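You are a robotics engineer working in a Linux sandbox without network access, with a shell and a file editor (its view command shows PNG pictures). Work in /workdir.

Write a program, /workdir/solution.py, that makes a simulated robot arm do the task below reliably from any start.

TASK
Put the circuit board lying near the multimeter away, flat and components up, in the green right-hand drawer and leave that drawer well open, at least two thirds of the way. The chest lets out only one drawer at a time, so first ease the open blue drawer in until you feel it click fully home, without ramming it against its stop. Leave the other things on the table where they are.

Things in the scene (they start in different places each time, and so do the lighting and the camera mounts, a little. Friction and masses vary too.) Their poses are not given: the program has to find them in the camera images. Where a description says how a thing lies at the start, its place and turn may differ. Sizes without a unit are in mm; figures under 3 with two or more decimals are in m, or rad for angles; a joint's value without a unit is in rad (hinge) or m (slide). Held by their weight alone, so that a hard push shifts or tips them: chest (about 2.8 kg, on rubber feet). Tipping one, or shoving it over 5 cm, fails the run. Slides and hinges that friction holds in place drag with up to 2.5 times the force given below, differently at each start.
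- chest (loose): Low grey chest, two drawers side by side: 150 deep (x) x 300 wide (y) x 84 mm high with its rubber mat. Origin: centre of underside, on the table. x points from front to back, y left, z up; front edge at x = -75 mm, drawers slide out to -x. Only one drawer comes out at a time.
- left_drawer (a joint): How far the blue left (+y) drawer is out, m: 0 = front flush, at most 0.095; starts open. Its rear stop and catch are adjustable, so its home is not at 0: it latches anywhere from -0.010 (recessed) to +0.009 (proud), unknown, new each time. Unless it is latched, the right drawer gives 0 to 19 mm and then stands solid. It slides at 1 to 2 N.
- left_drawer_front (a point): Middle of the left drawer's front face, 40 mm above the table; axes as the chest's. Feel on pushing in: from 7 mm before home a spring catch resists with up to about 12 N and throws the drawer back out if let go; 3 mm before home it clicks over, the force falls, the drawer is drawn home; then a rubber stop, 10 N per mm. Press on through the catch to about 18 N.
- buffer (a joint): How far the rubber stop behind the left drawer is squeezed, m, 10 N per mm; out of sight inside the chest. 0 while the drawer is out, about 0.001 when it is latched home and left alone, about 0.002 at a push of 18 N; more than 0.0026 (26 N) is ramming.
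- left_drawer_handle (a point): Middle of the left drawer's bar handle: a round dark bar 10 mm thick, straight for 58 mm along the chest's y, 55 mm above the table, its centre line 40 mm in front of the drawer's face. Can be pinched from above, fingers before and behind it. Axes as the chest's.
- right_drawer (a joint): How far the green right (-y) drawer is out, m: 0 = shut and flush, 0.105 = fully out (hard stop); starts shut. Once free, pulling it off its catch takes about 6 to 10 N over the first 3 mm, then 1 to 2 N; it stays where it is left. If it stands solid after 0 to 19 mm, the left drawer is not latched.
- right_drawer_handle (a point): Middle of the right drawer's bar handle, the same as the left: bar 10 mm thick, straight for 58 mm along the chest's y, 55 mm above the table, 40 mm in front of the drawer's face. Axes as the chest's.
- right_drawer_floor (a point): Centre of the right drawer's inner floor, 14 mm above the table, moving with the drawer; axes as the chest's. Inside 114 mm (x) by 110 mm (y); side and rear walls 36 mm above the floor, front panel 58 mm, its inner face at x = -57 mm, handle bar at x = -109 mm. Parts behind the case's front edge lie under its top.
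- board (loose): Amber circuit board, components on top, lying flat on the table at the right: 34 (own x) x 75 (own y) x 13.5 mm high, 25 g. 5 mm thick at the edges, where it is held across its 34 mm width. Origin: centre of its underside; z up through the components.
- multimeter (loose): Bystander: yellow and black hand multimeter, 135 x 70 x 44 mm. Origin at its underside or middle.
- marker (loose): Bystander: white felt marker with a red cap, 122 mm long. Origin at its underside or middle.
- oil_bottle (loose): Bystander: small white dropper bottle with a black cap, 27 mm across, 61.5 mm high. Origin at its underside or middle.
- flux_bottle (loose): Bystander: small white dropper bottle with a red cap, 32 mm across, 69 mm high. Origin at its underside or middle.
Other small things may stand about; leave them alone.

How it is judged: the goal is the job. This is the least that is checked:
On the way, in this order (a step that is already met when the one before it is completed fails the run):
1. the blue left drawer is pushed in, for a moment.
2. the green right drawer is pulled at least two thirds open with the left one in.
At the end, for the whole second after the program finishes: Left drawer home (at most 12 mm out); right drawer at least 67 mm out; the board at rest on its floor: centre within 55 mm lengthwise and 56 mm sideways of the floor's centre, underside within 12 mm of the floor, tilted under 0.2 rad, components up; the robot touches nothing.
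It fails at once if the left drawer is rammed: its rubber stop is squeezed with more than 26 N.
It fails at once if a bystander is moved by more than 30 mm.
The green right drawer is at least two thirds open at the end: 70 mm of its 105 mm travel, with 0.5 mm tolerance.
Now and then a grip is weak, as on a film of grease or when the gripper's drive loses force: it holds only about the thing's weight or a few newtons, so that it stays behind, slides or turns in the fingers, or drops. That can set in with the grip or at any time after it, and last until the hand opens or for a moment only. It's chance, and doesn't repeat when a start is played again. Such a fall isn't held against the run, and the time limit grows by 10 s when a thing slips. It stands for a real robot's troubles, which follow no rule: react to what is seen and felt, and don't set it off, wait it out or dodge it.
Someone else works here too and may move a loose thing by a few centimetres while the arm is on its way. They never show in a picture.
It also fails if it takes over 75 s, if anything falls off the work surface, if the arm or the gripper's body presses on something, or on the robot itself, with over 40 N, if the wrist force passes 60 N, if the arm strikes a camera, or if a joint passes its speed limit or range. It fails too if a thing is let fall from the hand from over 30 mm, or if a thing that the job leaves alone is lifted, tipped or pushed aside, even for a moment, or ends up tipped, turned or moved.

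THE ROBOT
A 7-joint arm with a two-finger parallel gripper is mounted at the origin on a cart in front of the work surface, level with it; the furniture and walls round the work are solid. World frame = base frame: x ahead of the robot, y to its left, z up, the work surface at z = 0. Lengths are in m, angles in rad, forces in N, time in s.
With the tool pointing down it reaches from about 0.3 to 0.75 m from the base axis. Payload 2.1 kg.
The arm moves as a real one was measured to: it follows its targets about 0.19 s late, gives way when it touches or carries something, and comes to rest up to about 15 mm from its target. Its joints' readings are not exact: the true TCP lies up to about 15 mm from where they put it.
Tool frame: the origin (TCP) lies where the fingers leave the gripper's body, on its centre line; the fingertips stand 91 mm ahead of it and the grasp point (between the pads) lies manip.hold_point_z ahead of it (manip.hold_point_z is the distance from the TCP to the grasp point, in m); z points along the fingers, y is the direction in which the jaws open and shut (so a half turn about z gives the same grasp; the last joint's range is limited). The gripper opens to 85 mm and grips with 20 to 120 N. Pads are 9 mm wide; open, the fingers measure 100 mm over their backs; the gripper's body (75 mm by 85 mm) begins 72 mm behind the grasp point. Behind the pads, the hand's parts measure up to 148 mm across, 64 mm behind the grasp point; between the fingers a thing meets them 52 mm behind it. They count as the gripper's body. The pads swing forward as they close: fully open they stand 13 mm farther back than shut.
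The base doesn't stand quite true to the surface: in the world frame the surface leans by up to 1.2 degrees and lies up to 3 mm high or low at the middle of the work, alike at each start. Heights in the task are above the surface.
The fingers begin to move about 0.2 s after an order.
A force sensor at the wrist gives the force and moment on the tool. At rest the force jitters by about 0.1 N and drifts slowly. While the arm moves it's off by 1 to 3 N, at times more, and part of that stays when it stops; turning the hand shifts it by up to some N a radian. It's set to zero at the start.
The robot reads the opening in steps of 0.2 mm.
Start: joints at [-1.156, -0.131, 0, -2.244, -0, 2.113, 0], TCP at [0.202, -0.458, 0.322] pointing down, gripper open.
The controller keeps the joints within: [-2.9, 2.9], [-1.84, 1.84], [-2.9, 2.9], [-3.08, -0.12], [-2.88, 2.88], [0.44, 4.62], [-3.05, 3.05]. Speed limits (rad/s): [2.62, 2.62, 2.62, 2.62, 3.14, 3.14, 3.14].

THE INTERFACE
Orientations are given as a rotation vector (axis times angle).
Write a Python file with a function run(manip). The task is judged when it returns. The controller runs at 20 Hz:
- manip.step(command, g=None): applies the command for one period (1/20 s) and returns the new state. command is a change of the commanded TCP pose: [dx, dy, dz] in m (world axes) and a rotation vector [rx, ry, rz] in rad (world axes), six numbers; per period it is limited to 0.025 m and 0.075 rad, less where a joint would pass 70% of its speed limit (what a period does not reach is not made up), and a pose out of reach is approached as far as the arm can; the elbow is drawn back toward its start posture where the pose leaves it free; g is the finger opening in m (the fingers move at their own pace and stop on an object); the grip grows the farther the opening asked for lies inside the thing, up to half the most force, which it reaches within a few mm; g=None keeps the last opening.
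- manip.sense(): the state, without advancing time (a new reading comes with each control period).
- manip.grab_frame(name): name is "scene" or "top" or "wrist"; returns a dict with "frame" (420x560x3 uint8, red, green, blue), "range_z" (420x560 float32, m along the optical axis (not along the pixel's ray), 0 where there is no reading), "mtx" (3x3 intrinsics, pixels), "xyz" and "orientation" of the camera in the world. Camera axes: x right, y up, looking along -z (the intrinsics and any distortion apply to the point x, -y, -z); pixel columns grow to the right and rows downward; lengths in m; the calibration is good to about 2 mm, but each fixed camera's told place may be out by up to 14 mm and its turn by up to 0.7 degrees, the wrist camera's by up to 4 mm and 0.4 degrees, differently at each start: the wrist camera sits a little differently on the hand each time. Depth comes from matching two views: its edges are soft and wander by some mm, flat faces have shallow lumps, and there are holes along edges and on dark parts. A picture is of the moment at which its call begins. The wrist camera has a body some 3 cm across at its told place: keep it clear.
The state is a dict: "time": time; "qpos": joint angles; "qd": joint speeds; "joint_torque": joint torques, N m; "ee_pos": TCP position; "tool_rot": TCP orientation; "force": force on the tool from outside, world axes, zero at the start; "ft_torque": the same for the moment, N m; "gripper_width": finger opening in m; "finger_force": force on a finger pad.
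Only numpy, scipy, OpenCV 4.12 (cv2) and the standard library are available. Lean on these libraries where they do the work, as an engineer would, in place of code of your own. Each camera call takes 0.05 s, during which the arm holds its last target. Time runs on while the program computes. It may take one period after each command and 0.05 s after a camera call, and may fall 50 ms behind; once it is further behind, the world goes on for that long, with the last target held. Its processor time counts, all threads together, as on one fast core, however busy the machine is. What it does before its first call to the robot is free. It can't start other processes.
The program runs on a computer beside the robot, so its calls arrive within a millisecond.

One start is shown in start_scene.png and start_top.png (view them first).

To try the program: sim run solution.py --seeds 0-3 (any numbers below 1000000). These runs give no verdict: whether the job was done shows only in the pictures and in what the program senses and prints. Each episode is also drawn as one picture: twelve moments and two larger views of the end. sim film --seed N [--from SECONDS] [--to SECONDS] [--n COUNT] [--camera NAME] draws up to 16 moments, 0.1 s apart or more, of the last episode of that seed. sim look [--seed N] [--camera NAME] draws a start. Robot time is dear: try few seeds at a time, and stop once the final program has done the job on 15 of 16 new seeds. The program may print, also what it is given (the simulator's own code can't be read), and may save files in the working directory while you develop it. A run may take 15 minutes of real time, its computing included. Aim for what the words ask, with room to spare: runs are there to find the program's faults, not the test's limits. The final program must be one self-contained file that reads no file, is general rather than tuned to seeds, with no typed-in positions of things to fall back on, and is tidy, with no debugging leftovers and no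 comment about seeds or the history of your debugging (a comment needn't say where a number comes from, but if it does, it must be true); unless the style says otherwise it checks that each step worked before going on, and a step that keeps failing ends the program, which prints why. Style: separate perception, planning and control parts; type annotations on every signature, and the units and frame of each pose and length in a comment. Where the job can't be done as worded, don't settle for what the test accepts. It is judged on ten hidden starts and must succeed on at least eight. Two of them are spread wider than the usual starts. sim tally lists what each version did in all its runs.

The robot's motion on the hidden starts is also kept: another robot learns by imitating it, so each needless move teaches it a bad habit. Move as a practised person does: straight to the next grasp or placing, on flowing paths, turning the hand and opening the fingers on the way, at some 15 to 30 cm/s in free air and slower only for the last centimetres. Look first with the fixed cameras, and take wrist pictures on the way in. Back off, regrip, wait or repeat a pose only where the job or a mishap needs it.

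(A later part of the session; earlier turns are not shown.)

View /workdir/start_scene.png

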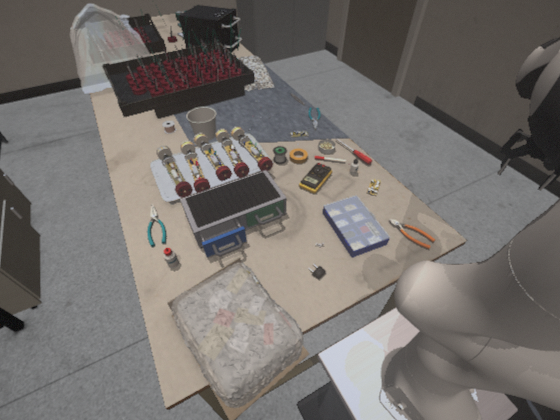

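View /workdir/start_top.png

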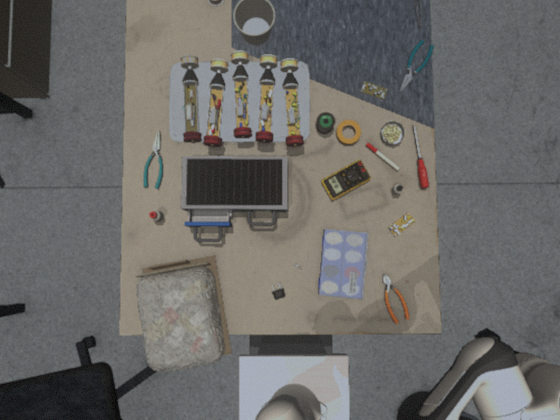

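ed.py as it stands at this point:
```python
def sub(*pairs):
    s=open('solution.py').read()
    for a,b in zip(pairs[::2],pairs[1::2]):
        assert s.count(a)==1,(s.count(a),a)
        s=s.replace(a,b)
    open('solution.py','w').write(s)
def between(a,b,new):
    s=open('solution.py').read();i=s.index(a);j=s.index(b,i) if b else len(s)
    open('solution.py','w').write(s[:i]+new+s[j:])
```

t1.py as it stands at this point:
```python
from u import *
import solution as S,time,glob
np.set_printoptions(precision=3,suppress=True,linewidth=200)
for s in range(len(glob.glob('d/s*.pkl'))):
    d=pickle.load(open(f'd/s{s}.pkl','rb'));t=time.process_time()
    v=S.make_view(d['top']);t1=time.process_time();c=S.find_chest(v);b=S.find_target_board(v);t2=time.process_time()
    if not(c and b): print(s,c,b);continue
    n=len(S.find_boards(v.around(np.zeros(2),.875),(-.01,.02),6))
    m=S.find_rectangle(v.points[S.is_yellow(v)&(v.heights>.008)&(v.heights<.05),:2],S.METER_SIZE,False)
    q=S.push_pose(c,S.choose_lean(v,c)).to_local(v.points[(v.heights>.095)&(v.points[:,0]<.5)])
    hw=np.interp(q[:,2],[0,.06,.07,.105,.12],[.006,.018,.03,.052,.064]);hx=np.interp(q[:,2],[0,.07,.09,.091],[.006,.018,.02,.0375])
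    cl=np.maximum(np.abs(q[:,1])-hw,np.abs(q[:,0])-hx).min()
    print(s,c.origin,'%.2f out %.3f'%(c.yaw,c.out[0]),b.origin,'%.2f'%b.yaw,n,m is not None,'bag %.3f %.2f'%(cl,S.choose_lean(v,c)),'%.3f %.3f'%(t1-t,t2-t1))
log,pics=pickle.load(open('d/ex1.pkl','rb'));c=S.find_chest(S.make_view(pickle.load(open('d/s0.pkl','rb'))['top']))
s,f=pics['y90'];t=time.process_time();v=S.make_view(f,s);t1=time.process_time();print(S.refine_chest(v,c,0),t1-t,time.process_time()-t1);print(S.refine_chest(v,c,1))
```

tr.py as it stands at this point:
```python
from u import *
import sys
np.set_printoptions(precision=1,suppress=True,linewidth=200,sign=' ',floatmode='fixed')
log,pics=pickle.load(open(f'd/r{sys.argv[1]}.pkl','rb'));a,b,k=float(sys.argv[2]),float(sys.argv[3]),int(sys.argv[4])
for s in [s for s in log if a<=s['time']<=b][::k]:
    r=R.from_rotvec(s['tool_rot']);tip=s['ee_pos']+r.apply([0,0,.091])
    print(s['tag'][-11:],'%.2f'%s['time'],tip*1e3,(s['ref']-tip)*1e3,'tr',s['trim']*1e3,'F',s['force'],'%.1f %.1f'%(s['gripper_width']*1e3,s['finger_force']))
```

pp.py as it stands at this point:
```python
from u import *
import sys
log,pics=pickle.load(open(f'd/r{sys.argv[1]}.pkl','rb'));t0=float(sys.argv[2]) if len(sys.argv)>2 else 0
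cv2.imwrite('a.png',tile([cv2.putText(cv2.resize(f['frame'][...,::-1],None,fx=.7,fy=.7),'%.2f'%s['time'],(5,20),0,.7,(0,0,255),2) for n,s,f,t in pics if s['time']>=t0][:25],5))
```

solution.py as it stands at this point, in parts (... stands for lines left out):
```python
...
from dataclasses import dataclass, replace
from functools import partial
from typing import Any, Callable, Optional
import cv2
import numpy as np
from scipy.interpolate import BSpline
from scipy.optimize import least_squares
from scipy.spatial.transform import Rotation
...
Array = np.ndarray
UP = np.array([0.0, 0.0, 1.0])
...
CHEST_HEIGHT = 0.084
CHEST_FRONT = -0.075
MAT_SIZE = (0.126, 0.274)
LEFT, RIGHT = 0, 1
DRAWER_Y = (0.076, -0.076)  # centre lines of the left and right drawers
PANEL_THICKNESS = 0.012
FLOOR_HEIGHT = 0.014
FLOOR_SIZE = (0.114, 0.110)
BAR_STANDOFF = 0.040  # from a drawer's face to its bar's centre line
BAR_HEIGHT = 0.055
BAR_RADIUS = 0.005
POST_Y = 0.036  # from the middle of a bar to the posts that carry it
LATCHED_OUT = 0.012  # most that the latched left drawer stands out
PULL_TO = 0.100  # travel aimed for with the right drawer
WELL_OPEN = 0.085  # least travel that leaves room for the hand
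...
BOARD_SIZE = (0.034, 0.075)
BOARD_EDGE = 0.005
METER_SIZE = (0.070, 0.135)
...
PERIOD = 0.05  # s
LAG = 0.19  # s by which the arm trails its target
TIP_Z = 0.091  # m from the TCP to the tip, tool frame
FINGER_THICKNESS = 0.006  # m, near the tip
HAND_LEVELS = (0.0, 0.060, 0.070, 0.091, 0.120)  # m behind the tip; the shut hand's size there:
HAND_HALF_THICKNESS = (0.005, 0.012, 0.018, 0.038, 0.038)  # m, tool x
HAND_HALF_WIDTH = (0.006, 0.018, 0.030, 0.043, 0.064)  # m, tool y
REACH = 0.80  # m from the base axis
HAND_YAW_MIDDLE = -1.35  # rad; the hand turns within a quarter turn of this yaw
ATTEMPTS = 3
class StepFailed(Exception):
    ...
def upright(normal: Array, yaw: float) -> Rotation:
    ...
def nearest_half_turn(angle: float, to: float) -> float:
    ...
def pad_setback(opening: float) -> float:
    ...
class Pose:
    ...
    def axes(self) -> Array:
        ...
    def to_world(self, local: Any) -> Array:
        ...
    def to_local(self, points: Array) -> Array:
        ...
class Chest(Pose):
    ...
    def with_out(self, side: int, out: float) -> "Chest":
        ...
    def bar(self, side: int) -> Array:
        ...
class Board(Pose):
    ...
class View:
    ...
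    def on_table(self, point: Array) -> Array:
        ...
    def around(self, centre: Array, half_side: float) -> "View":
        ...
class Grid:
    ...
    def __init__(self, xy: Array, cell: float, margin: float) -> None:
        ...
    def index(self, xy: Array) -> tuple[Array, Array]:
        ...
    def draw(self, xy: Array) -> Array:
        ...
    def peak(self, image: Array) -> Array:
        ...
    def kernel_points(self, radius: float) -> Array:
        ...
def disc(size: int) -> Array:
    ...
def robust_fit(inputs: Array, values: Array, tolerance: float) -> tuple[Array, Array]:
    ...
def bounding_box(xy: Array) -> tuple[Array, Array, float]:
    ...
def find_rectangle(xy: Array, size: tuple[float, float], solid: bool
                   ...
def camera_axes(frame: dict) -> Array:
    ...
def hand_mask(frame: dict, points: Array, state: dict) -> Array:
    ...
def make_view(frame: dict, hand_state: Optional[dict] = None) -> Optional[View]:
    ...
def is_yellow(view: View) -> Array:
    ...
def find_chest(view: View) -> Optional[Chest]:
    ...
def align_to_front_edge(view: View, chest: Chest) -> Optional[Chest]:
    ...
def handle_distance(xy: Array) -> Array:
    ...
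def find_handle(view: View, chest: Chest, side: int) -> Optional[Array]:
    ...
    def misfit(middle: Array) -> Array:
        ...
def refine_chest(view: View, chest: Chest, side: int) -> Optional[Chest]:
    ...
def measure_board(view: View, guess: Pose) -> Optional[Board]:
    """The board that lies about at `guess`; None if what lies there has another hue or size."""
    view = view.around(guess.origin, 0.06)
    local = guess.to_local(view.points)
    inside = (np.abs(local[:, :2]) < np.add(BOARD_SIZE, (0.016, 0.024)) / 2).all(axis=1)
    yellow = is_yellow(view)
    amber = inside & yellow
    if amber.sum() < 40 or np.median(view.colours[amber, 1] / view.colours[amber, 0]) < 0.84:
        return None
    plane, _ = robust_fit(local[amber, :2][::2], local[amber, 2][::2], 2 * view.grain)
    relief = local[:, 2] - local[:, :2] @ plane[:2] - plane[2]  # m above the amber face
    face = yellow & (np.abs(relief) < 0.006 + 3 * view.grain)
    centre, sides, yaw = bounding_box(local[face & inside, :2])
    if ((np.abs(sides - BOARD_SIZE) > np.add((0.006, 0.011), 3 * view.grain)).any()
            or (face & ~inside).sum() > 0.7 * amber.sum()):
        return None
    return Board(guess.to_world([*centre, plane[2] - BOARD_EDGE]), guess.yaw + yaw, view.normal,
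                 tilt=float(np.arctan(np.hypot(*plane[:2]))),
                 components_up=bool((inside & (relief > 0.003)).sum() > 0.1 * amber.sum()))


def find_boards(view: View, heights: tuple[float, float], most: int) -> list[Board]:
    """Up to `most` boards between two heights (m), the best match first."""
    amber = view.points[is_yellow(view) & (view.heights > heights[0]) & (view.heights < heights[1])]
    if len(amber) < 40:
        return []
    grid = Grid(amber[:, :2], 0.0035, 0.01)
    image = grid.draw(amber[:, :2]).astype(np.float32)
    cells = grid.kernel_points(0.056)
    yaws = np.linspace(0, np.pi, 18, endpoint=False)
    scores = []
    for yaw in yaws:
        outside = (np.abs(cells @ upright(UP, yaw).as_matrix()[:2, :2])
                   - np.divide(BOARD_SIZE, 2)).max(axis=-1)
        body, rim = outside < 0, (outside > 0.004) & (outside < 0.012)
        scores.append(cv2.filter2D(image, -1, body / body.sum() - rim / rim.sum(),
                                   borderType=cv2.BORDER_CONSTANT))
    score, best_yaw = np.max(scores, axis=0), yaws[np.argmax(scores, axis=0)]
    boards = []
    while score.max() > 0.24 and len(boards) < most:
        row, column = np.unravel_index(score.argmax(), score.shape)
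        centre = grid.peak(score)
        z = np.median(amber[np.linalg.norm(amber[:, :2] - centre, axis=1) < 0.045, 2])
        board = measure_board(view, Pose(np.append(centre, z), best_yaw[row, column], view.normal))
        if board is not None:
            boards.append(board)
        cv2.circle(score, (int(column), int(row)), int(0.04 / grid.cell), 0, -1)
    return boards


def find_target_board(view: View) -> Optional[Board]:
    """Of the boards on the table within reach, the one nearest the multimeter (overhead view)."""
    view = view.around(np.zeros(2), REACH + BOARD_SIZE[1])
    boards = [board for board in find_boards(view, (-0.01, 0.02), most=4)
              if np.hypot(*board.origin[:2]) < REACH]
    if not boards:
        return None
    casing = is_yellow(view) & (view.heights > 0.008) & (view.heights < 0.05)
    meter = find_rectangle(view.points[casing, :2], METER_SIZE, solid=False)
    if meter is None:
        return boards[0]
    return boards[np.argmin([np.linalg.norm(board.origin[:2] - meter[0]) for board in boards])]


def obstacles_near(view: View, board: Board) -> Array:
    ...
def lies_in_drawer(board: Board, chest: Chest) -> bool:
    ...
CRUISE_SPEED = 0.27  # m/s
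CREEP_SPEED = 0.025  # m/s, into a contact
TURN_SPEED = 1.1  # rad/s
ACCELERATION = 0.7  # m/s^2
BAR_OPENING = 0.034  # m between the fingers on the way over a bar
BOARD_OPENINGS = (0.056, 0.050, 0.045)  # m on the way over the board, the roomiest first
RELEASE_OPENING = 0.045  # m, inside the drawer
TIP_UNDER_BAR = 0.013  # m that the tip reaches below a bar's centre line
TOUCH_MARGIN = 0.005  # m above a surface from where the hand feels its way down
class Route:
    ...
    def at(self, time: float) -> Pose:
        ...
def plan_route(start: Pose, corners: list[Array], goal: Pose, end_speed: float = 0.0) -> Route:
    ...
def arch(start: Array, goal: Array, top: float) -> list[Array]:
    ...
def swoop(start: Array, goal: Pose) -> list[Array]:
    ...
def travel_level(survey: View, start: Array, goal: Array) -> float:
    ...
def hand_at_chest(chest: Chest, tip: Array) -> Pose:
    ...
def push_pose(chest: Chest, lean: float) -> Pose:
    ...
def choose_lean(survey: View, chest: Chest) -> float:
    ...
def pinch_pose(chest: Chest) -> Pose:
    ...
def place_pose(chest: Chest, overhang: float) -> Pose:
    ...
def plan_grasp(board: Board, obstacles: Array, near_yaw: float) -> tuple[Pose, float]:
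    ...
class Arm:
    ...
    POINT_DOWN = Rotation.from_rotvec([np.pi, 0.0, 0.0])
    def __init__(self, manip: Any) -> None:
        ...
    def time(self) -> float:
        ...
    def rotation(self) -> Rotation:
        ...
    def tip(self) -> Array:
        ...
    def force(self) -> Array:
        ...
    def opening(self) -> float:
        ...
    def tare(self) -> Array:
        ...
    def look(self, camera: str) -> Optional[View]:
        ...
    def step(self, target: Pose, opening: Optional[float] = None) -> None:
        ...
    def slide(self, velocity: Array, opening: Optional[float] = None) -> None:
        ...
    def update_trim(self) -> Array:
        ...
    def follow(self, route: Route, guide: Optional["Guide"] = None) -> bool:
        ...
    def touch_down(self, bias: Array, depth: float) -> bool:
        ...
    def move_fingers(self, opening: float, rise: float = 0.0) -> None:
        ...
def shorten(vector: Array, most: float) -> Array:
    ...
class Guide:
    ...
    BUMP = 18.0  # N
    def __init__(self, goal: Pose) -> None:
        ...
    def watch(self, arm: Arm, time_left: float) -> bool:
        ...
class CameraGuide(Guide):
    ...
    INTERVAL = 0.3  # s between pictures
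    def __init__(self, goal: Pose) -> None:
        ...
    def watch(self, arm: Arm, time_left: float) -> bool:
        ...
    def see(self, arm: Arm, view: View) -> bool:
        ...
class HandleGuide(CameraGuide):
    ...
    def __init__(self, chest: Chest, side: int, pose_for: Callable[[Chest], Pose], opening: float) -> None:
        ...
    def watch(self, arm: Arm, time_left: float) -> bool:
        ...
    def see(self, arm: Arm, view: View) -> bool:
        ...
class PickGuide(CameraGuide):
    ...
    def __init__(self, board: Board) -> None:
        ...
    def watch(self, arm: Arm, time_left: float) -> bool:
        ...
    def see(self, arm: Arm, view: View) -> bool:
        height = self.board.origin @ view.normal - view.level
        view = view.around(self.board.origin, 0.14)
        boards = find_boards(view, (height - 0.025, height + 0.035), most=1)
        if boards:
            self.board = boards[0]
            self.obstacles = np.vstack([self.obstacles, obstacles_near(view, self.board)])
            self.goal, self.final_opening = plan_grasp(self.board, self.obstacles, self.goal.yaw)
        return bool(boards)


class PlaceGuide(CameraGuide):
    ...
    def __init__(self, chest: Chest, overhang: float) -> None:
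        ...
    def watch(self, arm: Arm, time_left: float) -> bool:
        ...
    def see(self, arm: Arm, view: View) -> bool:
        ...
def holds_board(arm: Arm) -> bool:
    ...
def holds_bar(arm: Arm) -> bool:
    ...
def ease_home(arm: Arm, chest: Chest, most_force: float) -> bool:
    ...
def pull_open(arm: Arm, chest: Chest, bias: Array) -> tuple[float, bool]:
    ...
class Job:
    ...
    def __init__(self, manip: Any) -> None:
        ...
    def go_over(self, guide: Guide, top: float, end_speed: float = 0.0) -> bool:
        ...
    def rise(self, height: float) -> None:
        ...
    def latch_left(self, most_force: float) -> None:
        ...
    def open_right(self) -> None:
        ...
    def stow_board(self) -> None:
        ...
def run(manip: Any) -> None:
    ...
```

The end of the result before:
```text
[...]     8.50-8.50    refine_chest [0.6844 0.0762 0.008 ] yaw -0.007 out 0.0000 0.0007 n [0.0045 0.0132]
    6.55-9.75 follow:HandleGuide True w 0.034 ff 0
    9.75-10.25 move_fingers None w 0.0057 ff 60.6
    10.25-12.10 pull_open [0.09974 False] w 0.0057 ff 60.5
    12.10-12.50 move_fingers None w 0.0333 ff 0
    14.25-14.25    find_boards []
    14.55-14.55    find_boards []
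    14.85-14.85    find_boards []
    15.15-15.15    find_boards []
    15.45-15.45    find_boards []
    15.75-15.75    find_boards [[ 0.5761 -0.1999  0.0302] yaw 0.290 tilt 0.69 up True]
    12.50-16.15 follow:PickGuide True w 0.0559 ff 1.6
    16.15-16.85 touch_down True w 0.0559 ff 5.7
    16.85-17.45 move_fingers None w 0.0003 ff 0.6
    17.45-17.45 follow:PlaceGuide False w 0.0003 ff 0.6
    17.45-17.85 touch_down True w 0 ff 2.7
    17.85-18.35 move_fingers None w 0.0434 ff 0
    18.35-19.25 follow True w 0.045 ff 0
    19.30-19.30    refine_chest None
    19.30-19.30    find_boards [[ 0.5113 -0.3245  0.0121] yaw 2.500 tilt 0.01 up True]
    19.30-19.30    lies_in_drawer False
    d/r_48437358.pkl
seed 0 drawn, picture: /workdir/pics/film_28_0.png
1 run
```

```bash
cd /workdir; python3 - <<'E'
from ed import *
sub('''    image = grid.draw(amber[:, :2]).astype(np.float32)
''','''    image = grid.draw(amber[:, :2]).astype(np.float32)
    image[cv2.dilate(grid.draw(view.points[view.heights > heights[1], :2]), disc(3)) > 0] = -0.2
''','''    if ((np.abs(sides''','''    if ((np.abs(sides''',
'''            or (face & ~inside).sum() > 0.7 * amber.sum()):
        return None
''','''            or (face & ~inside).sum() > 0.7 * amber.sum()):
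        return None
    across = (local[amber, :2] - centre) @ [np.cos(yaw), np.sin(yaw)]
    if not 0.25 < np.mean(across > 0) < 0.75:
        return None
''','(-0.01, 0.02), most=4','(-0.01, 0.022), most=4','height + 0.035','height + 0.028')
E
python3 t1.py; python3 tr.py 0 0 12.6 2; python3 pp.py 0
```

View /workdir/a.png

```text
0 [0.691 0.085 0.001] -0.00 out 0.065 [ 0.512 -0.319  0.006] 2.51 1 True bag 0.060 0.00 0.013 0.047
1 [ 0.609  0.111 -0.002] 0.11 out 0.069 [ 0.429 -0.307 -0.002] 2.88 1 True bag 0.070 0.00 0.009 0.055
2 [0.643 0.136 0.011] -0.10 out 0.058 [ 0.468 -0.294  0.01 ] 2.21 1 True bag 0.022 0.10 0.009 0.055
3 [0.643 0.139 0.001] 0.03 out 0.077 [ 0.52  -0.364  0.005] 0.23 1 True bag 0.019 0.30 0.009 0.077
4 [ 0.652  0.182 -0.01 ] -0.01 out 0.051 [ 0.536 -0.346 -0.008] 4.66 1 True bag 0.038 0.00 0.008 0.036
5 [ 0.688  0.155 -0.007] -0.07 out 0.056 [ 0.39  -0.363 -0.002] 4.49 1 True bag 0.062 0.00 0.008 0.036
6 [0.636 0.175 0.006] -0.03 out 0.074 [ 0.654 -0.159  0.007] 5.47 1 False bag 0.012 0.30 0.009 0.035
7 [0.646 0.191 0.003] -0.07 out 0.080 [ 0.427 -0.38   0.001] 0.90 1 True bag 0.009 0.30 0.008 0.042
8 [0.645 0.069 0.01 ] 0.06 out 0.052 [ 0.588 -0.348  0.008] 6.04 1 True bag 0.080 0.00 0.009 0.035
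9 [0.661 0.153 0.005] -0.04 out 0.055 [ 0.605 -0.234  0.01 ] 1.13 1 True bag 0.021 0.05 0.009 0.036
10 [ 0.636  0.117 -0.   ] 0.02 out 0.073 [ 0.609 -0.155 -0.011] 3.24 2 True bag 0.034 0.00 0.012 0.048
11 [0.635 0.165 0.001] -0.11 out 0.085 [ 0.455 -0.331  0.004] 0.19 1 True bag 0.021 0.25 0.009 0.051
12 [ 0.642  0.214 -0.004] -0.08 out 0.084 [ 0.554 -0.279 -0.007] 5.87 1 True bag 0.005 0.30 0.008 0.037
13 [0.697 0.171 0.005] -0.06 out 0.084 [ 0.512 -0.276  0.003] 1.06 1 True bag 0.031 0.00 0.008 0.034
14 [0.644 0.141 0.009] -0.11 out 0.077 [ 0.524 -0.265  0.013] 2.34 1 True bag 0.020 0.15 0.008 0.048
15 [0.683 0.163 0.012] -0.11 out 0.072 [ 0.515 -0.318  0.012] 0.26 1 True bag 0.048 0.00 0.008 0.037
16 [0.646 0.144 0.004] -0.04 out 0.050 [ 0.464 -0.34   0.012] 6.03 1 True bag 0.031 0.00 0.009 0.038
17 [0.651 0.103 0.003] 0.04 out 0.068 [ 0.462 -0.38   0.007] 1.93 1 True bag 0.052 0.00 0.008 0.051
18 [ 0.65   0.206 -0.014] -0.10 out 0.067 [ 0.474 -0.335 -0.016] 3.41 1 True bag 0.023 0.15 0.008 0.058
19 [ 0.645  0.14  -0.002] -0.10 out 0.059 [ 0.589 -0.188 -0.004] 0.94 1 True bag 0.022 0.05 0.008 0.036
20 [0.627 0.069 0.014] 0.01 out 0.075 [ 0.526 -0.343  0.018] 4.52 1 True bag 0.058 0.00 0.010 0.050
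21 [0.638 0.103 0.012] -0.07 out 0.080 [ 0.552 -0.291  0.007] 4.66 1 True bag 0.035 0.00 0.007 0.029
22 [0.664 0.165 0.005] 0.02 out 0.050 [ 0.473 -0.37   0.005] 0.58 1 True bag 0.038 0.00 0.008 0.037
23 [0.681 0.127 0.001] -0.11 out 0.076 [ 0.486 -0.301  0.004] 3.45 1 True bag 0.034 0.00 0.007 0.053
Chest(origin=array([0.682, 0.071, 0.008]), yaw=np.float64(-0.009003832946107057), normal=array([0.005, 0.016, 1.   ]), out=(np.float64(0.061478502509713914), 0.0)) 0.016117523000000133 0.03345121399999984
Chest(origin=array([0.682, 0.072, 0.008]), yaw=np.float64(-0.009003832946107057), normal=array([0.005, 0.016, 1.   ]), out=(0.06479472891085321, np.float64(0.0016139620425608264)))
HandleGuide 0.10 [ 201.3 -457.2  229.7] [ 4.0  6.3 -0.9] tr [ 0.0  0.0  0.0] F [-0.0 -0.2  0.0] 85.5 0.0
HandleGuide 0.20 [ 201.6 -456.7  229.3] [ 7.8 12.1 -1.4] tr [-0.0 -0.0  0.0] F [-0.9 -0.1  0.2] 85.5 0.0
HandleGuide 0.30 [ 203.7 -453.6  227.3] [14.4 22.8 -1.3] tr [ 0.2  0.2  0.1] F [-0.9 -0.6  0.2] 79.5 0.0
HandleGuide 0.40 [ 208.9 -446.5  224.3] [22.1 36.1 -1.2] tr [ 0.5  0.8  0.4] F [-1.6 -1.0  0.6] 64.5 0.0
HandleGuide 0.50 [ 218.7 -433.3  221.0] [26.5 45.5 -1.2] tr [ 0.6  1.1  0.8] F [-1.0 -1.0  0.4] 49.5 0.0
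HandleGuide 0.60 [ 233.6 -414.2  218.1] [25.9 49.0 -1.5] tr [ 0.6  1.5  1.1] F [-1.4 -0.9 -0.2] 34.4 0.0
HandleGuide 0.70 [ 250.6 -390.8  215.7] [23.1 48.5 -2.4] tr [ 0.5  1.9  1.4] F [-1.1 -0.4  0.0] 19.4 0.0
HandleGuide 0.80 [ 266.9 -366.0  213.5] [20.9 46.4 -3.5] tr [ 0.2  2.2  1.7] F [-0.5  0.3 -0.7] 4.4 0.0
HandleGuide 0.90 [ 281.6 -341.2  211.3] [20.2 44.4 -4.6] tr [-0.2  2.4  1.9] F [-0.5 -0.7 -0.3] 0.0 0.0
HandleGuide 1.00 [ 294.9 -317.0  208.7] [20.8 43.1 -5.4] tr [-0.7  2.4  2.0] F [ 0.5  0.3 -0.9] 0.0 0.0
HandleGuide 1.10 [ 307.7 -293.3  205.9] [21.9 42.3 -5.8] tr [-1.0  2.4  2.0] F [ 0.3 -0.1 -0.4] 0.0 0.0
HandleGuide 1.20 [ 320.4 -269.9  202.8] [23.0 41.9 -6.1] tr [-1.3  2.3  2.0] F [ 1.3  1.0 -0.6] 0.0 0.0
HandleGuide 1.30 [ 333.1 -246.6  199.5] [23.9 41.7 -6.3] tr [-1.5  2.2  2.1] F [-1.0 -0.4 -0.3] 0.0 0.0
HandleGuide 1.40 [ 345.9 -223.3  196.3] [24.6 41.5 -6.5] tr [-1.6  2.1  2.1] F [ 0.6  1.4 -0.7] 0.0 0.0
HandleGuide 1.50 [ 358.7 -200.2  193.0] [25.3 41.6 -6.7] tr [-1.7  1.9  2.1] F [ 1.0  0.9 -0.2] 0.0 0.0
HandleGuide 1.60 [ 371.0 -177.1  190.2] [26.2 41.8 -7.5] tr [-1.7  1.8  2.0] F [ 0.9  0.8  0.1] 0.0 0.0
HandleGuide 1.70 [ 382.5 -154.2  188.2] [27.6 42.3 -9.0] tr [-1.6  1.6  2.0] F [ 1.1 -0.2 -0.1] 0.0 0.0
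HandleGuide 1.80 [ 393.5 -131.5  185.6] [ 29.4  43.0 -10.0] tr [-1.4  1.5  1.8] F [ 0.4  0.3 -0.3] 0.0 0.0
HandleGuide 1.90 [ 403.5 -108.7  181.4] [31.9 44.0 -9.5] tr [-1.0  1.4  1.6] F [ 1.6 -0.6 -0.2] 0.0 0.0
HandleGuide 2.00 [414.0 -85.6 177.2] [33.5 44.6 -9.1] tr [-0.5  1.3  1.4] F [ 1.2 -0.7  0.0] 0.0 0.0
HandleGuide 2.15 [431.5 -49.3 171.8] [33.1 44.6 -9.5] tr [ 0.2  1.3  1.3] F [ 1.1  1.2 -0.9] 0.0 0.0
HandleGuide 2.25 [441.8 -27.5 168.6] [ 33.2  47.4 -10.5] tr [ 1.0  1.2  1.2] F [ 1.6 -1.3  0.8] 0.0 0.0
HandleGuide 2.35 [453.3  -4.4 165.2] [ 30.5  49.4 -11.6] tr [ 1.9  1.3  1.0] F [ 1.8 -0.9 -0.5] 0.0 0.0
HandleGuide 2.50 [ 468.7   32.8  159.1] [ 19.2  42.7 -11.7] tr [ 2.8  1.5  0.7] F [ 1.3 -0.6 -0.4] 0.0 0.0
HandleGuide 2.60 [ 475.7   54.8  154.3] [ 10.7  42.0 -13.4] tr [ 3.9  1.7  0.4] F [ 1.8 -1.5 -0.1] 0.0 0.0
HandleGuide 2.75 [ 480.0   87.6  144.8] [  5.4  40.3 -20.6] tr [ 4.9  2.0  0.1] F [ 2.7  1.0 -1.3] 0.0 0.0
HandleGuide 2.85 [ 480.4  106.5  137.2] [  4.5  32.3 -25.8] tr [ 5.5  2.1 -0.0] F [ 2.3 -1.8  1.0] 0.0 0.0
HandleGuide 2.95 [ 480.4  124.5  126.6] [  4.1  18.0 -29.2] tr [ 6.1  2.6 -0.4] F [ 2.5  0.1  0.7] 0.0 0.0
HandleGuide 3.10 [ 479.0  141.9  107.3] [  5.2   1.2 -31.0] tr [ 6.9  3.0 -0.9] F [ 2.0  1.3  0.2] 0.0 0.0
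HandleGuide 3.20 [ 481.0  144.2   94.0] [  3.0  -0.5 -27.2] tr [ 7.8  2.9 -1.7] F [ 1.4 -0.8 -0.1] 0.0 0.0
HandleGuide 3.30 [ 482.8  143.3   79.8] [  1.1   0.7 -20.2] tr [ 8.4  2.7 -2.8] F [ 2.1 -1.2 -0.7] 0.0 0.0
HandleGuide 3.40 [ 483.7  142.1   66.9] [  0.1   2.1 -12.6] tr [ 8.6  2.7 -3.7] F [ 1.5 -1.4 -0.1] 0.0 0.0
HandleGuide 3.50 [ 483.9  141.8   56.6] [-0.2  2.5 -6.3] tr [ 8.6  3.2 -3.7] F [ 2.4 -0.6 -1.2] 0.0 0.0
ease_home 3.60 [ 483.8  142.5   49.6] [ 0.9  1.8  0.7] tr [ 8.6  3.8 -2.9] F [ 1.5 -0.8 -1.4] 0.0 0.0
ease_home 3.70 [ 483.7  143.7   45.9] [ 6.1  0.5  4.4] tr [ 8.6  3.8 -2.9] F [ 1.6 -0.9 -0.7] 0.0 0.0
ease_home 3.80 [ 485.3  144.3   45.7] [13.4 -0.2  4.6] tr [ 8.6  3.8 -2.9] F [ 1.6 -1.0 -0.4] 0.0 0.0
ease_home 3.90 [ 491.1  144.8   47.5] [17.6 -0.8  2.7] tr [ 8.6  3.8 -2.9] F [ 1.5 -1.2 -1.0] 0.0 0.0
ease_home 4.00 [ 498.4  145.1   48.8] [19.9 -1.2  1.5] tr [ 8.6  3.8 -2.9] F [-2.2 -0.3  0.1] -0.0 1.6
ease_home 4.10 [ 505.2  145.2   48.8] [21.4 -1.4  1.4] tr [ 8.6  3.8 -2.9] F [-1.6 -1.1  0.4] -0.0 1.8
ease_home 4.20 [ 512.8  145.3   48.8] [20.7 -1.5  1.4] tr [ 8.6  3.8 -2.9] F [-1.4 -1.3  1.9] -0.0 1.9
ease_home 4.30 [ 520.7  145.4   48.8] [18.3 -1.6  1.4] tr [ 8.6  3.8 -2.9] F [-1.5 -1.0  1.9] -0.0 1.8
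ease_home 4.40 [ 528.2  145.4   48.8] [14.8 -1.7  1.4] tr [ 8.6  3.8 -2.9] F [-2.1 -0.5  1.9] -0.0 1.8
ease_home 4.50 [ 534.5  145.4   48.8] [11.4 -1.8  1.3] tr [ 8.6  3.8 -2.9] F [-1.1 -0.6  1.8] -0.0 1.7
ease_home 4.60 [ 539.6  145.4   48.8] [ 9.3 -1.8  1.3] tr [ 8.6  3.8 -2.9] F [-0.8 -0.1  2.1] -0.0 1.6
ease_home 4.70 [ 543.7  145.4   48.9] [ 8.2 -1.8  1.3] tr [ 8.6  3.8 -2.9] F [-1.4 -0.6  2.3] -0.0 1.6
ease_home 4.80 [ 547.2  145.4   48.9] [ 7.7 -1.8  1.3] tr [ 8.6  3.8 -2.9] F [-1.4 -0.2  1.7] -0.0 1.6
ease_home 4.90 [ 550.5  145.4   48.9] [ 7.5 -1.9  1.2] tr [ 8.6  3.8 -2.9] F [-1.0 -0.2  2.1] -0.0 1.5
ease_home 5.00 [ 553.5  145.4   49.0] [ 7.4 -1.9  1.2] tr [ 8.6  3.8 -2.9] F [-1.1 -0.2  2.1] -0.0 1.5
ease_home 5.10 [ 554.1  145.3   49.1] [ 9.8 -1.9  1.1] tr [ 8.6  3.8 -2.9] F [-4.2 -0.1  2.6] -0.0 3.0
ease_home 5.20 [ 554.2  145.3   49.1] [12.7 -1.9  1.1] tr [ 8.6  3.8 -2.9] F [-5.5 -0.4  4.0] -0.0 3.6
ease_home 5.30 [ 554.3  145.2   49.1] [14.4 -1.8  1.0] tr [ 8.6  3.8 -2.9] F [-6.1 -0.2  4.3] -0.0 4.1
ease_home 5.40 [ 554.4  145.2   49.2] [16.1 -1.8  0.9] tr [ 8.6  3.8 -2.9] F [-7.2  0.1  4.3] -0.0 4.5
ease_home 5.50 [ 554.6  145.2   49.3] [17.7 -1.8  0.8] tr [ 8.6  3.8 -2.9] F [-8.0 -0.4  4.8] -0.0 4.8
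ease_home 5.60 [ 554.8  145.1   49.3] [19.3 -1.8  0.8] tr [ 8.6  3.8 -2.9] F [-8.5 -0.5  5.1] -0.0 5.2
ease_home 5.70 [ 555.1  145.1   49.3] [20.9 -1.8  0.8] tr [ 8.6  3.8 -2.9] F [-9.0 -0.2  5.4] -0.0 5.4
ease_home 5.80 [ 555.5  145.1   49.4] [22.3 -1.8  0.7] tr [ 8.6  3.8 -2.9] F [-9.2 -0.2  5.4] -0.0 5.6
ease_home 5.90 [ 556.4  145.1   49.4] [23.1 -1.8  0.7] tr [ 8.6  3.8 -2.9] F [-8.5 -0.7  5.0] -0.0 5.2
ease_home 6.00 [ 561.3  144.9   49.8] [20.6 -1.7  0.2] tr [ 8.6  3.8 -2.9] F [ 1.9  0.2  0.3] -0.0 0.0
ease_home 6.10 [ 563.1  144.9   49.8] [21.2 -1.7  0.3] tr [ 8.6  3.8 -2.9] F [-9.1  0.4  5.0] -0.0 5.8
ease_home 6.20 [ 563.1  144.9   49.7] [23.0 -1.7  0.3] tr [ 8.6  3.8 -2.9] F [-10.1  -0.2   6.9] -0.0 6.2
ease_home 6.30 [ 563.2  144.9   49.8] [24.8 -1.7  0.3] tr [ 8.6  3.8 -2.9] F [-10.8  -0.4   6.4] -0.0 6.4
ease_home 6.40 [ 563.2  144.9   49.9] [26.6 -1.7  0.2] tr [ 8.6  3.8 -2.9] F [-11.2  -0.4   6.2] -0.0 6.7
ease_home 6.50 [ 563.3  144.8   49.9] [28.3 -1.7  0.2] tr [ 8.6  3.8 -2.9] F [-11.9  -0.2   6.5] -0.0 7.0
HandleGuide 6.60 [ 563.4  144.8   50.0] [27.5 -1.6  0.1] tr [ 8.6  3.8 -2.9] F [-12.5  -0.5   6.8] -0.0 7.4
HandleGuide 6.70 [ 563.4  144.8   50.0] [21.1 -1.3  0.1] tr [16.7  3.3 -2.8] F [-12.6  -0.4   7.2] -0.0 7.6
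HandleGuide 6.80 [ 563.4  144.8   49.9] [ 7.2 -0.6  0.1] tr [24.2  2.9 -2.8] F [-13.0  -0.4   8.1] -0.0 7.6
HandleGuide 6.90 [ 563.3  144.9   49.8] [-5.4 -0.1  0.2] tr [24.8  2.2 -2.4] F [-12.6  -1.2   9.7] -0.0 7.4
HandleGuide 7.00 [ 563.0  144.9   49.8] [-10.8   0.1   0.5] tr [24.8  1.8 -2.1] F [-8.5 -0.7  8.2] -0.0 5.5
HandleGuide 7.10 [ 562.8  145.0   49.7] [-11.5  -0.0   6.2] tr [24.8  1.6 -1.9] F [-6.5 -0.6  7.0] -0.0 4.4
HandleGuide 7.20 [ 562.5  145.1   49.9] [-11.2  -0.1  18.7] tr [22.9  1.6 -1.9] F [-4.7 -0.3  2.0] -0.0 3.2
HandleGuide 7.35 [ 562.4  145.1   51.7] [-10.8  -2.4  40.6] tr [20.8  1.6 -1.6] F [-2.2 -0.4 -4.5] -0.0 2.3
HandleGuide 7.45 [ 562.7  144.7   56.1] [-10.4  -9.4  44.5] tr [ 19.1   1.6   0.6] F [-3.7  0.4 -6.4] -0.0 2.6
HandleGuide 7.55 [ 560.8  142.6   64.5] [ -7.2 -20.7  39.4] tr [ 17.0   1.5   5.1] F [-5.5  1.1 -6.4] 5.8 3.3
HandleGuide 7.70 [ 571.4  131.9   88.1] [-14.3 -43.5  15.8] tr [ 15.3   1.3   9.1] F [ 1.7  1.1 -0.4] 28.4 0.0
HandleGuide 7.80 [ 578.2  114.5  102.8] [-18.3 -53.0   1.1] tr [ 13.4   0.9  10.2] F [ 2.4  1.7  1.2] 34.0 0.0
HandleGuide 7.95 [ 582.5   71.9  111.9] [-18.9 -45.3  -8.0] tr [ 11.7   0.6  10.1] F [ 1.6 -1.1  1.3] 34.0 0.0
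HandleGuide 8.05 [ 582.6   44.0  111.7] [-17.8 -24.3  -8.0] tr [ 9.4  0.7  9.3] F [ 1.6 -0.6 -0.8] 34.0 0.0
HandleGuide 8.15 [ 581.6   21.8  109.8] [-16.4  -1.2  -6.0] tr [ 5.4  1.2  7.9] F [ 1.1 -3.4 -0.3] 34.0 0.0
HandleGuide 8.30 [ 578.1   11.3  106.6] [-11.8   3.0  -4.9] tr [ 0.7  3.0  6.5] F [ 2.3 -1.8 -0.0] 34.0 0.0
HandleGuide 8.40 [ 575.3   12.1  104.4] [-8.3 -0.7 -4.4] tr [-2.8  5.5  5.8] F [ 1.9 -0.9  0.4] 34.0 0.0
HandleGuide 8.55 [ 570.3   12.3  100.4] [ -2.3  -8.9 -11.7] tr [-5.2  7.0  5.6] F [ 2.0 -0.8 -0.4] 34.0 0.0
HandleGuide 8.65 [ 566.7   11.9   97.5] [  1.6  -9.9 -21.4] tr [-5.8  6.9  5.7] F [ 2.1 -1.7 -0.4] 34.0 0.0
HandleGuide 8.75 [ 562.6   10.1   92.3] [  5.7  -8.3 -24.2] tr [-5.4  6.0  5.3] F [ 2.5 -0.5  0.5] 34.0 0.0
HandleGuide 8.85 [ 560.0    8.0   84.2] [  8.3  -6.3 -17.4] tr [-4.0  4.5  3.9] F [ 1.0 -0.5 -0.8] 34.0 0.0
HandleGuide 8.95 [ 558.9    6.2   76.3] [ 9.4 -4.5 -9.4] tr [-1.5  2.9  1.2] F [ 0.3 -1.4 -0.9] 34.0 0.0
HandleGuide 9.05 [ 559.1    4.6   70.6] [ 9.3 -3.0 -3.8] tr [ 1.3  1.7 -1.0] F [ 1.3 -1.4 -0.4] 34.0 0.0
HandleGuide 9.15 [ 559.5    3.1   66.9] [ 8.9 -1.5 -0.1] tr [ 4.0  0.9 -1.8] F [ 2.0 -0.8 -0.3] 34.0 0.0
HandleGuide 9.25 [ 560.5    1.9   65.2] [ 7.8 -0.4  1.6] tr [ 6.7  0.6 -1.7] F [ 1.6 -0.8 -0.2] 34.0 0.0
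HandleGuide 9.35 [ 562.7    1.2   64.9] [ 5.6  0.4  1.9] tr [ 8.9  0.5 -1.1] F [ 2.1 -0.8 -0.4] 34.0 0.0
HandleGuide 9.45 [ 565.8    1.0   65.5] [ 2.6  0.6 -1.6] tr [10.3  0.7 -0.6] F [ 1.8 -0.8  0.1] 34.0 0.0
HandleGuide 9.55 [ 568.3    1.0   65.7] [ 0.1  0.6 -7.3] tr [10.9  0.9 -0.3] F [ 2.1 -0.8 -0.1] 34.0 0.0
HandleGuide 9.65 [ 569.3    1.0   63.9] [ -1.0   0.6 -10.4] tr [10.8  1.0 -0.1] F [ 2.2 -1.4  0.4] 34.0 0.0
HandleGuide 9.75 [ 569.5    1.0   59.9] [-1.1  0.6 -8.5] tr [10.5  1.2 -0.3] F [ 1.8 -1.2  0.0] 34.0 0.0
ove_fingers 9.85 [ 569.2    1.0   55.1] [-0.8  0.5 -3.6] tr [10.4  1.3 -0.6] F [ 1.9 -0.7  0.2] 34.0 0.0
ove_fingers 9.95 [ 568.9    1.1   51.5] [-0.5  0.5 -0.0] tr [10.4  1.3 -0.6] F [ 1.7 -0.6 -0.4] 34.0 0.0
ove_fingers 10.05 [ 569.0    1.1   50.0] [-0.6  0.5  1.4] tr [10.4  1.3 -0.6] F [ 1.6 -0.7 -0.5] 20.5 0.0
ove_fingers 10.15 [ 569.9    1.1   50.2] [-1.5  0.5  1.3] tr [10.4  1.3 -0.6] F [-1.5 -0.8  3.1] 6.3 51.4
ove_fingers 10.25 [ 569.9    1.1   50.2] [-1.5  0.5  1.3] tr [10.4  1.3 -0.6] F [-2.1 -0.9  3.8] 5.7 60.6
pull_open 10.35 [ 569.9    1.1   50.2] [-5.0  0.5  1.3] tr [10.4  1.3 -0.6] F [-1.9 -1.0  3.5] 5.7 60.6
pull_open 10.45 [ 569.9    1.1   50.2] [-9.5  0.5  1.3] tr [10.4  1.3 -0.6] F [-1.9 -0.9  3.5] 5.7 60.6
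pull_open 10.55 [ 569.7    1.1   50.1] [-13.9   0.6   1.4] tr [10.4  1.3 -0.6] F [ 0.0 -0.7  3.8] 5.7 60.7
pull_open 10.65 [ 569.6    1.1   50.1] [-18.2   0.6   1.5] tr [10.4  1.3 -0.6] F [ 2.3 -0.7  2.9] 5.7 60.6
pull_open 10.75 [ 569.5    1.1   50.1] [-22.7   0.6   1.5] tr [10.4  1.3 -0.6] F [ 3.5 -0.7  2.2] 5.7 60.5
pull_open 10.85 [ 569.5    1.2   50.0] [-27.1   0.5   1.6] tr [10.4  1.3 -0.6] F [ 5.5 -0.6  1.0] 5.7 60.4
pull_open 10.95 [ 569.4    1.3   50.0] [-31.6   0.5   1.6] tr [10.4  1.3 -0.6] F [ 7.7 -0.5  0.2] 5.7 60.3
pull_open 11.05 [ 569.4    1.4   50.0] [-36.0   0.4   1.7] tr [10.4  1.3 -0.6] F [ 9.5 -0.2 -0.3] 5.7 60.3
pull_open 11.15 [ 567.9    1.4   49.9] [-39.1   0.4   1.7] tr [10.4  1.3 -0.6] F [ 7.7 -0.4  0.8] 5.7 60.4
pull_open 11.25 [ 561.4    1.4   49.9] [-37.0   0.5   1.7] tr [10.4  1.3 -0.6] F [ 4.2 -0.9  2.4] 5.7 60.5
pull_open 11.35 [ 553.0    1.3   49.9] [-34.4   0.6   1.7] tr [10.4  1.3 -0.6] F [ 3.6 -1.5  2.0] 5.7 60.5
pull_open 11.45 [ 545.7    1.3   49.9] [-37.8   0.7   1.8] tr [10.4  1.3 -0.6] F [ 4.1 -1.8  1.1] 5.7 60.5
pull_open 11.55 [ 538.6    1.3   49.9] [-43.7   0.8   1.9] tr [10.4  1.3 -0.6] F [ 4.7 -1.4  2.4] 5.7 60.6
pull_open 11.65 [ 529.7    1.3   49.8] [-47.8   0.9   2.0] tr [10.4  1.3 -0.6] F [ 5.3 -1.6  3.5] 5.7 60.6
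pull_open 11.75 [ 518.7    1.3   49.8] [-49.8   1.0   2.1] tr [10.4  1.3 -0.6] F [ 5.3 -2.8  2.7] 5.7 60.6
pull_open 11.85 [ 506.4    1.3   49.7] [-48.3   1.0   2.2] tr [10.4  1.3 -0.6] F [ 4.4 -2.5  2.8] 5.7 60.5
pull_open 11.95 [ 493.8    1.2   49.7] [-43.6   1.1   2.3] tr [10.4  1.3 -0.6] F [ 5.9 -2.5  1.3] 5.7 60.5
pull_open 12.05 [ 482.0    1.2   49.7] [-37.0   1.2   2.3] tr [10.4  1.3 -0.6] F [ 4.1 -1.7  0.7] 5.7 60.5
ove_fingers 12.15 [ 472.3    1.2   49.7] [-28.9   1.2   2.3] tr [10.4  1.3 -0.6] F [ 4.6 -2.2  0.9] 5.7 60.4
ove_fingers 12.25 [ 465.2    1.2   49.7] [-21.8   1.2   2.3] tr [10.4  1.3 -0.6] F [ 3.4 -1.4  0.9] 5.7 60.4
ove_fingers 12.35 [ 464.0    1.2   49.4] [-20.5   1.2   2.6] tr [10.4  1.3 -0.6] F [ 2.9 -0.2 -0.0] 11.7 0.0
ove_fingers 12.45 [ 459.6    1.2   47.1] [-16.1   1.2   4.9] tr [10.4  1.3 -0.6] F [ 1.0 -0.7  0.3] 26.7 0.0
w:PickGuide 12.55 [ 456.5    1.2   45.6] [-13.0   1.2   7.3] tr [10.4  1.3 -0.6] F [ 1.7 -0.4  0.0] 34.0 0.0
```

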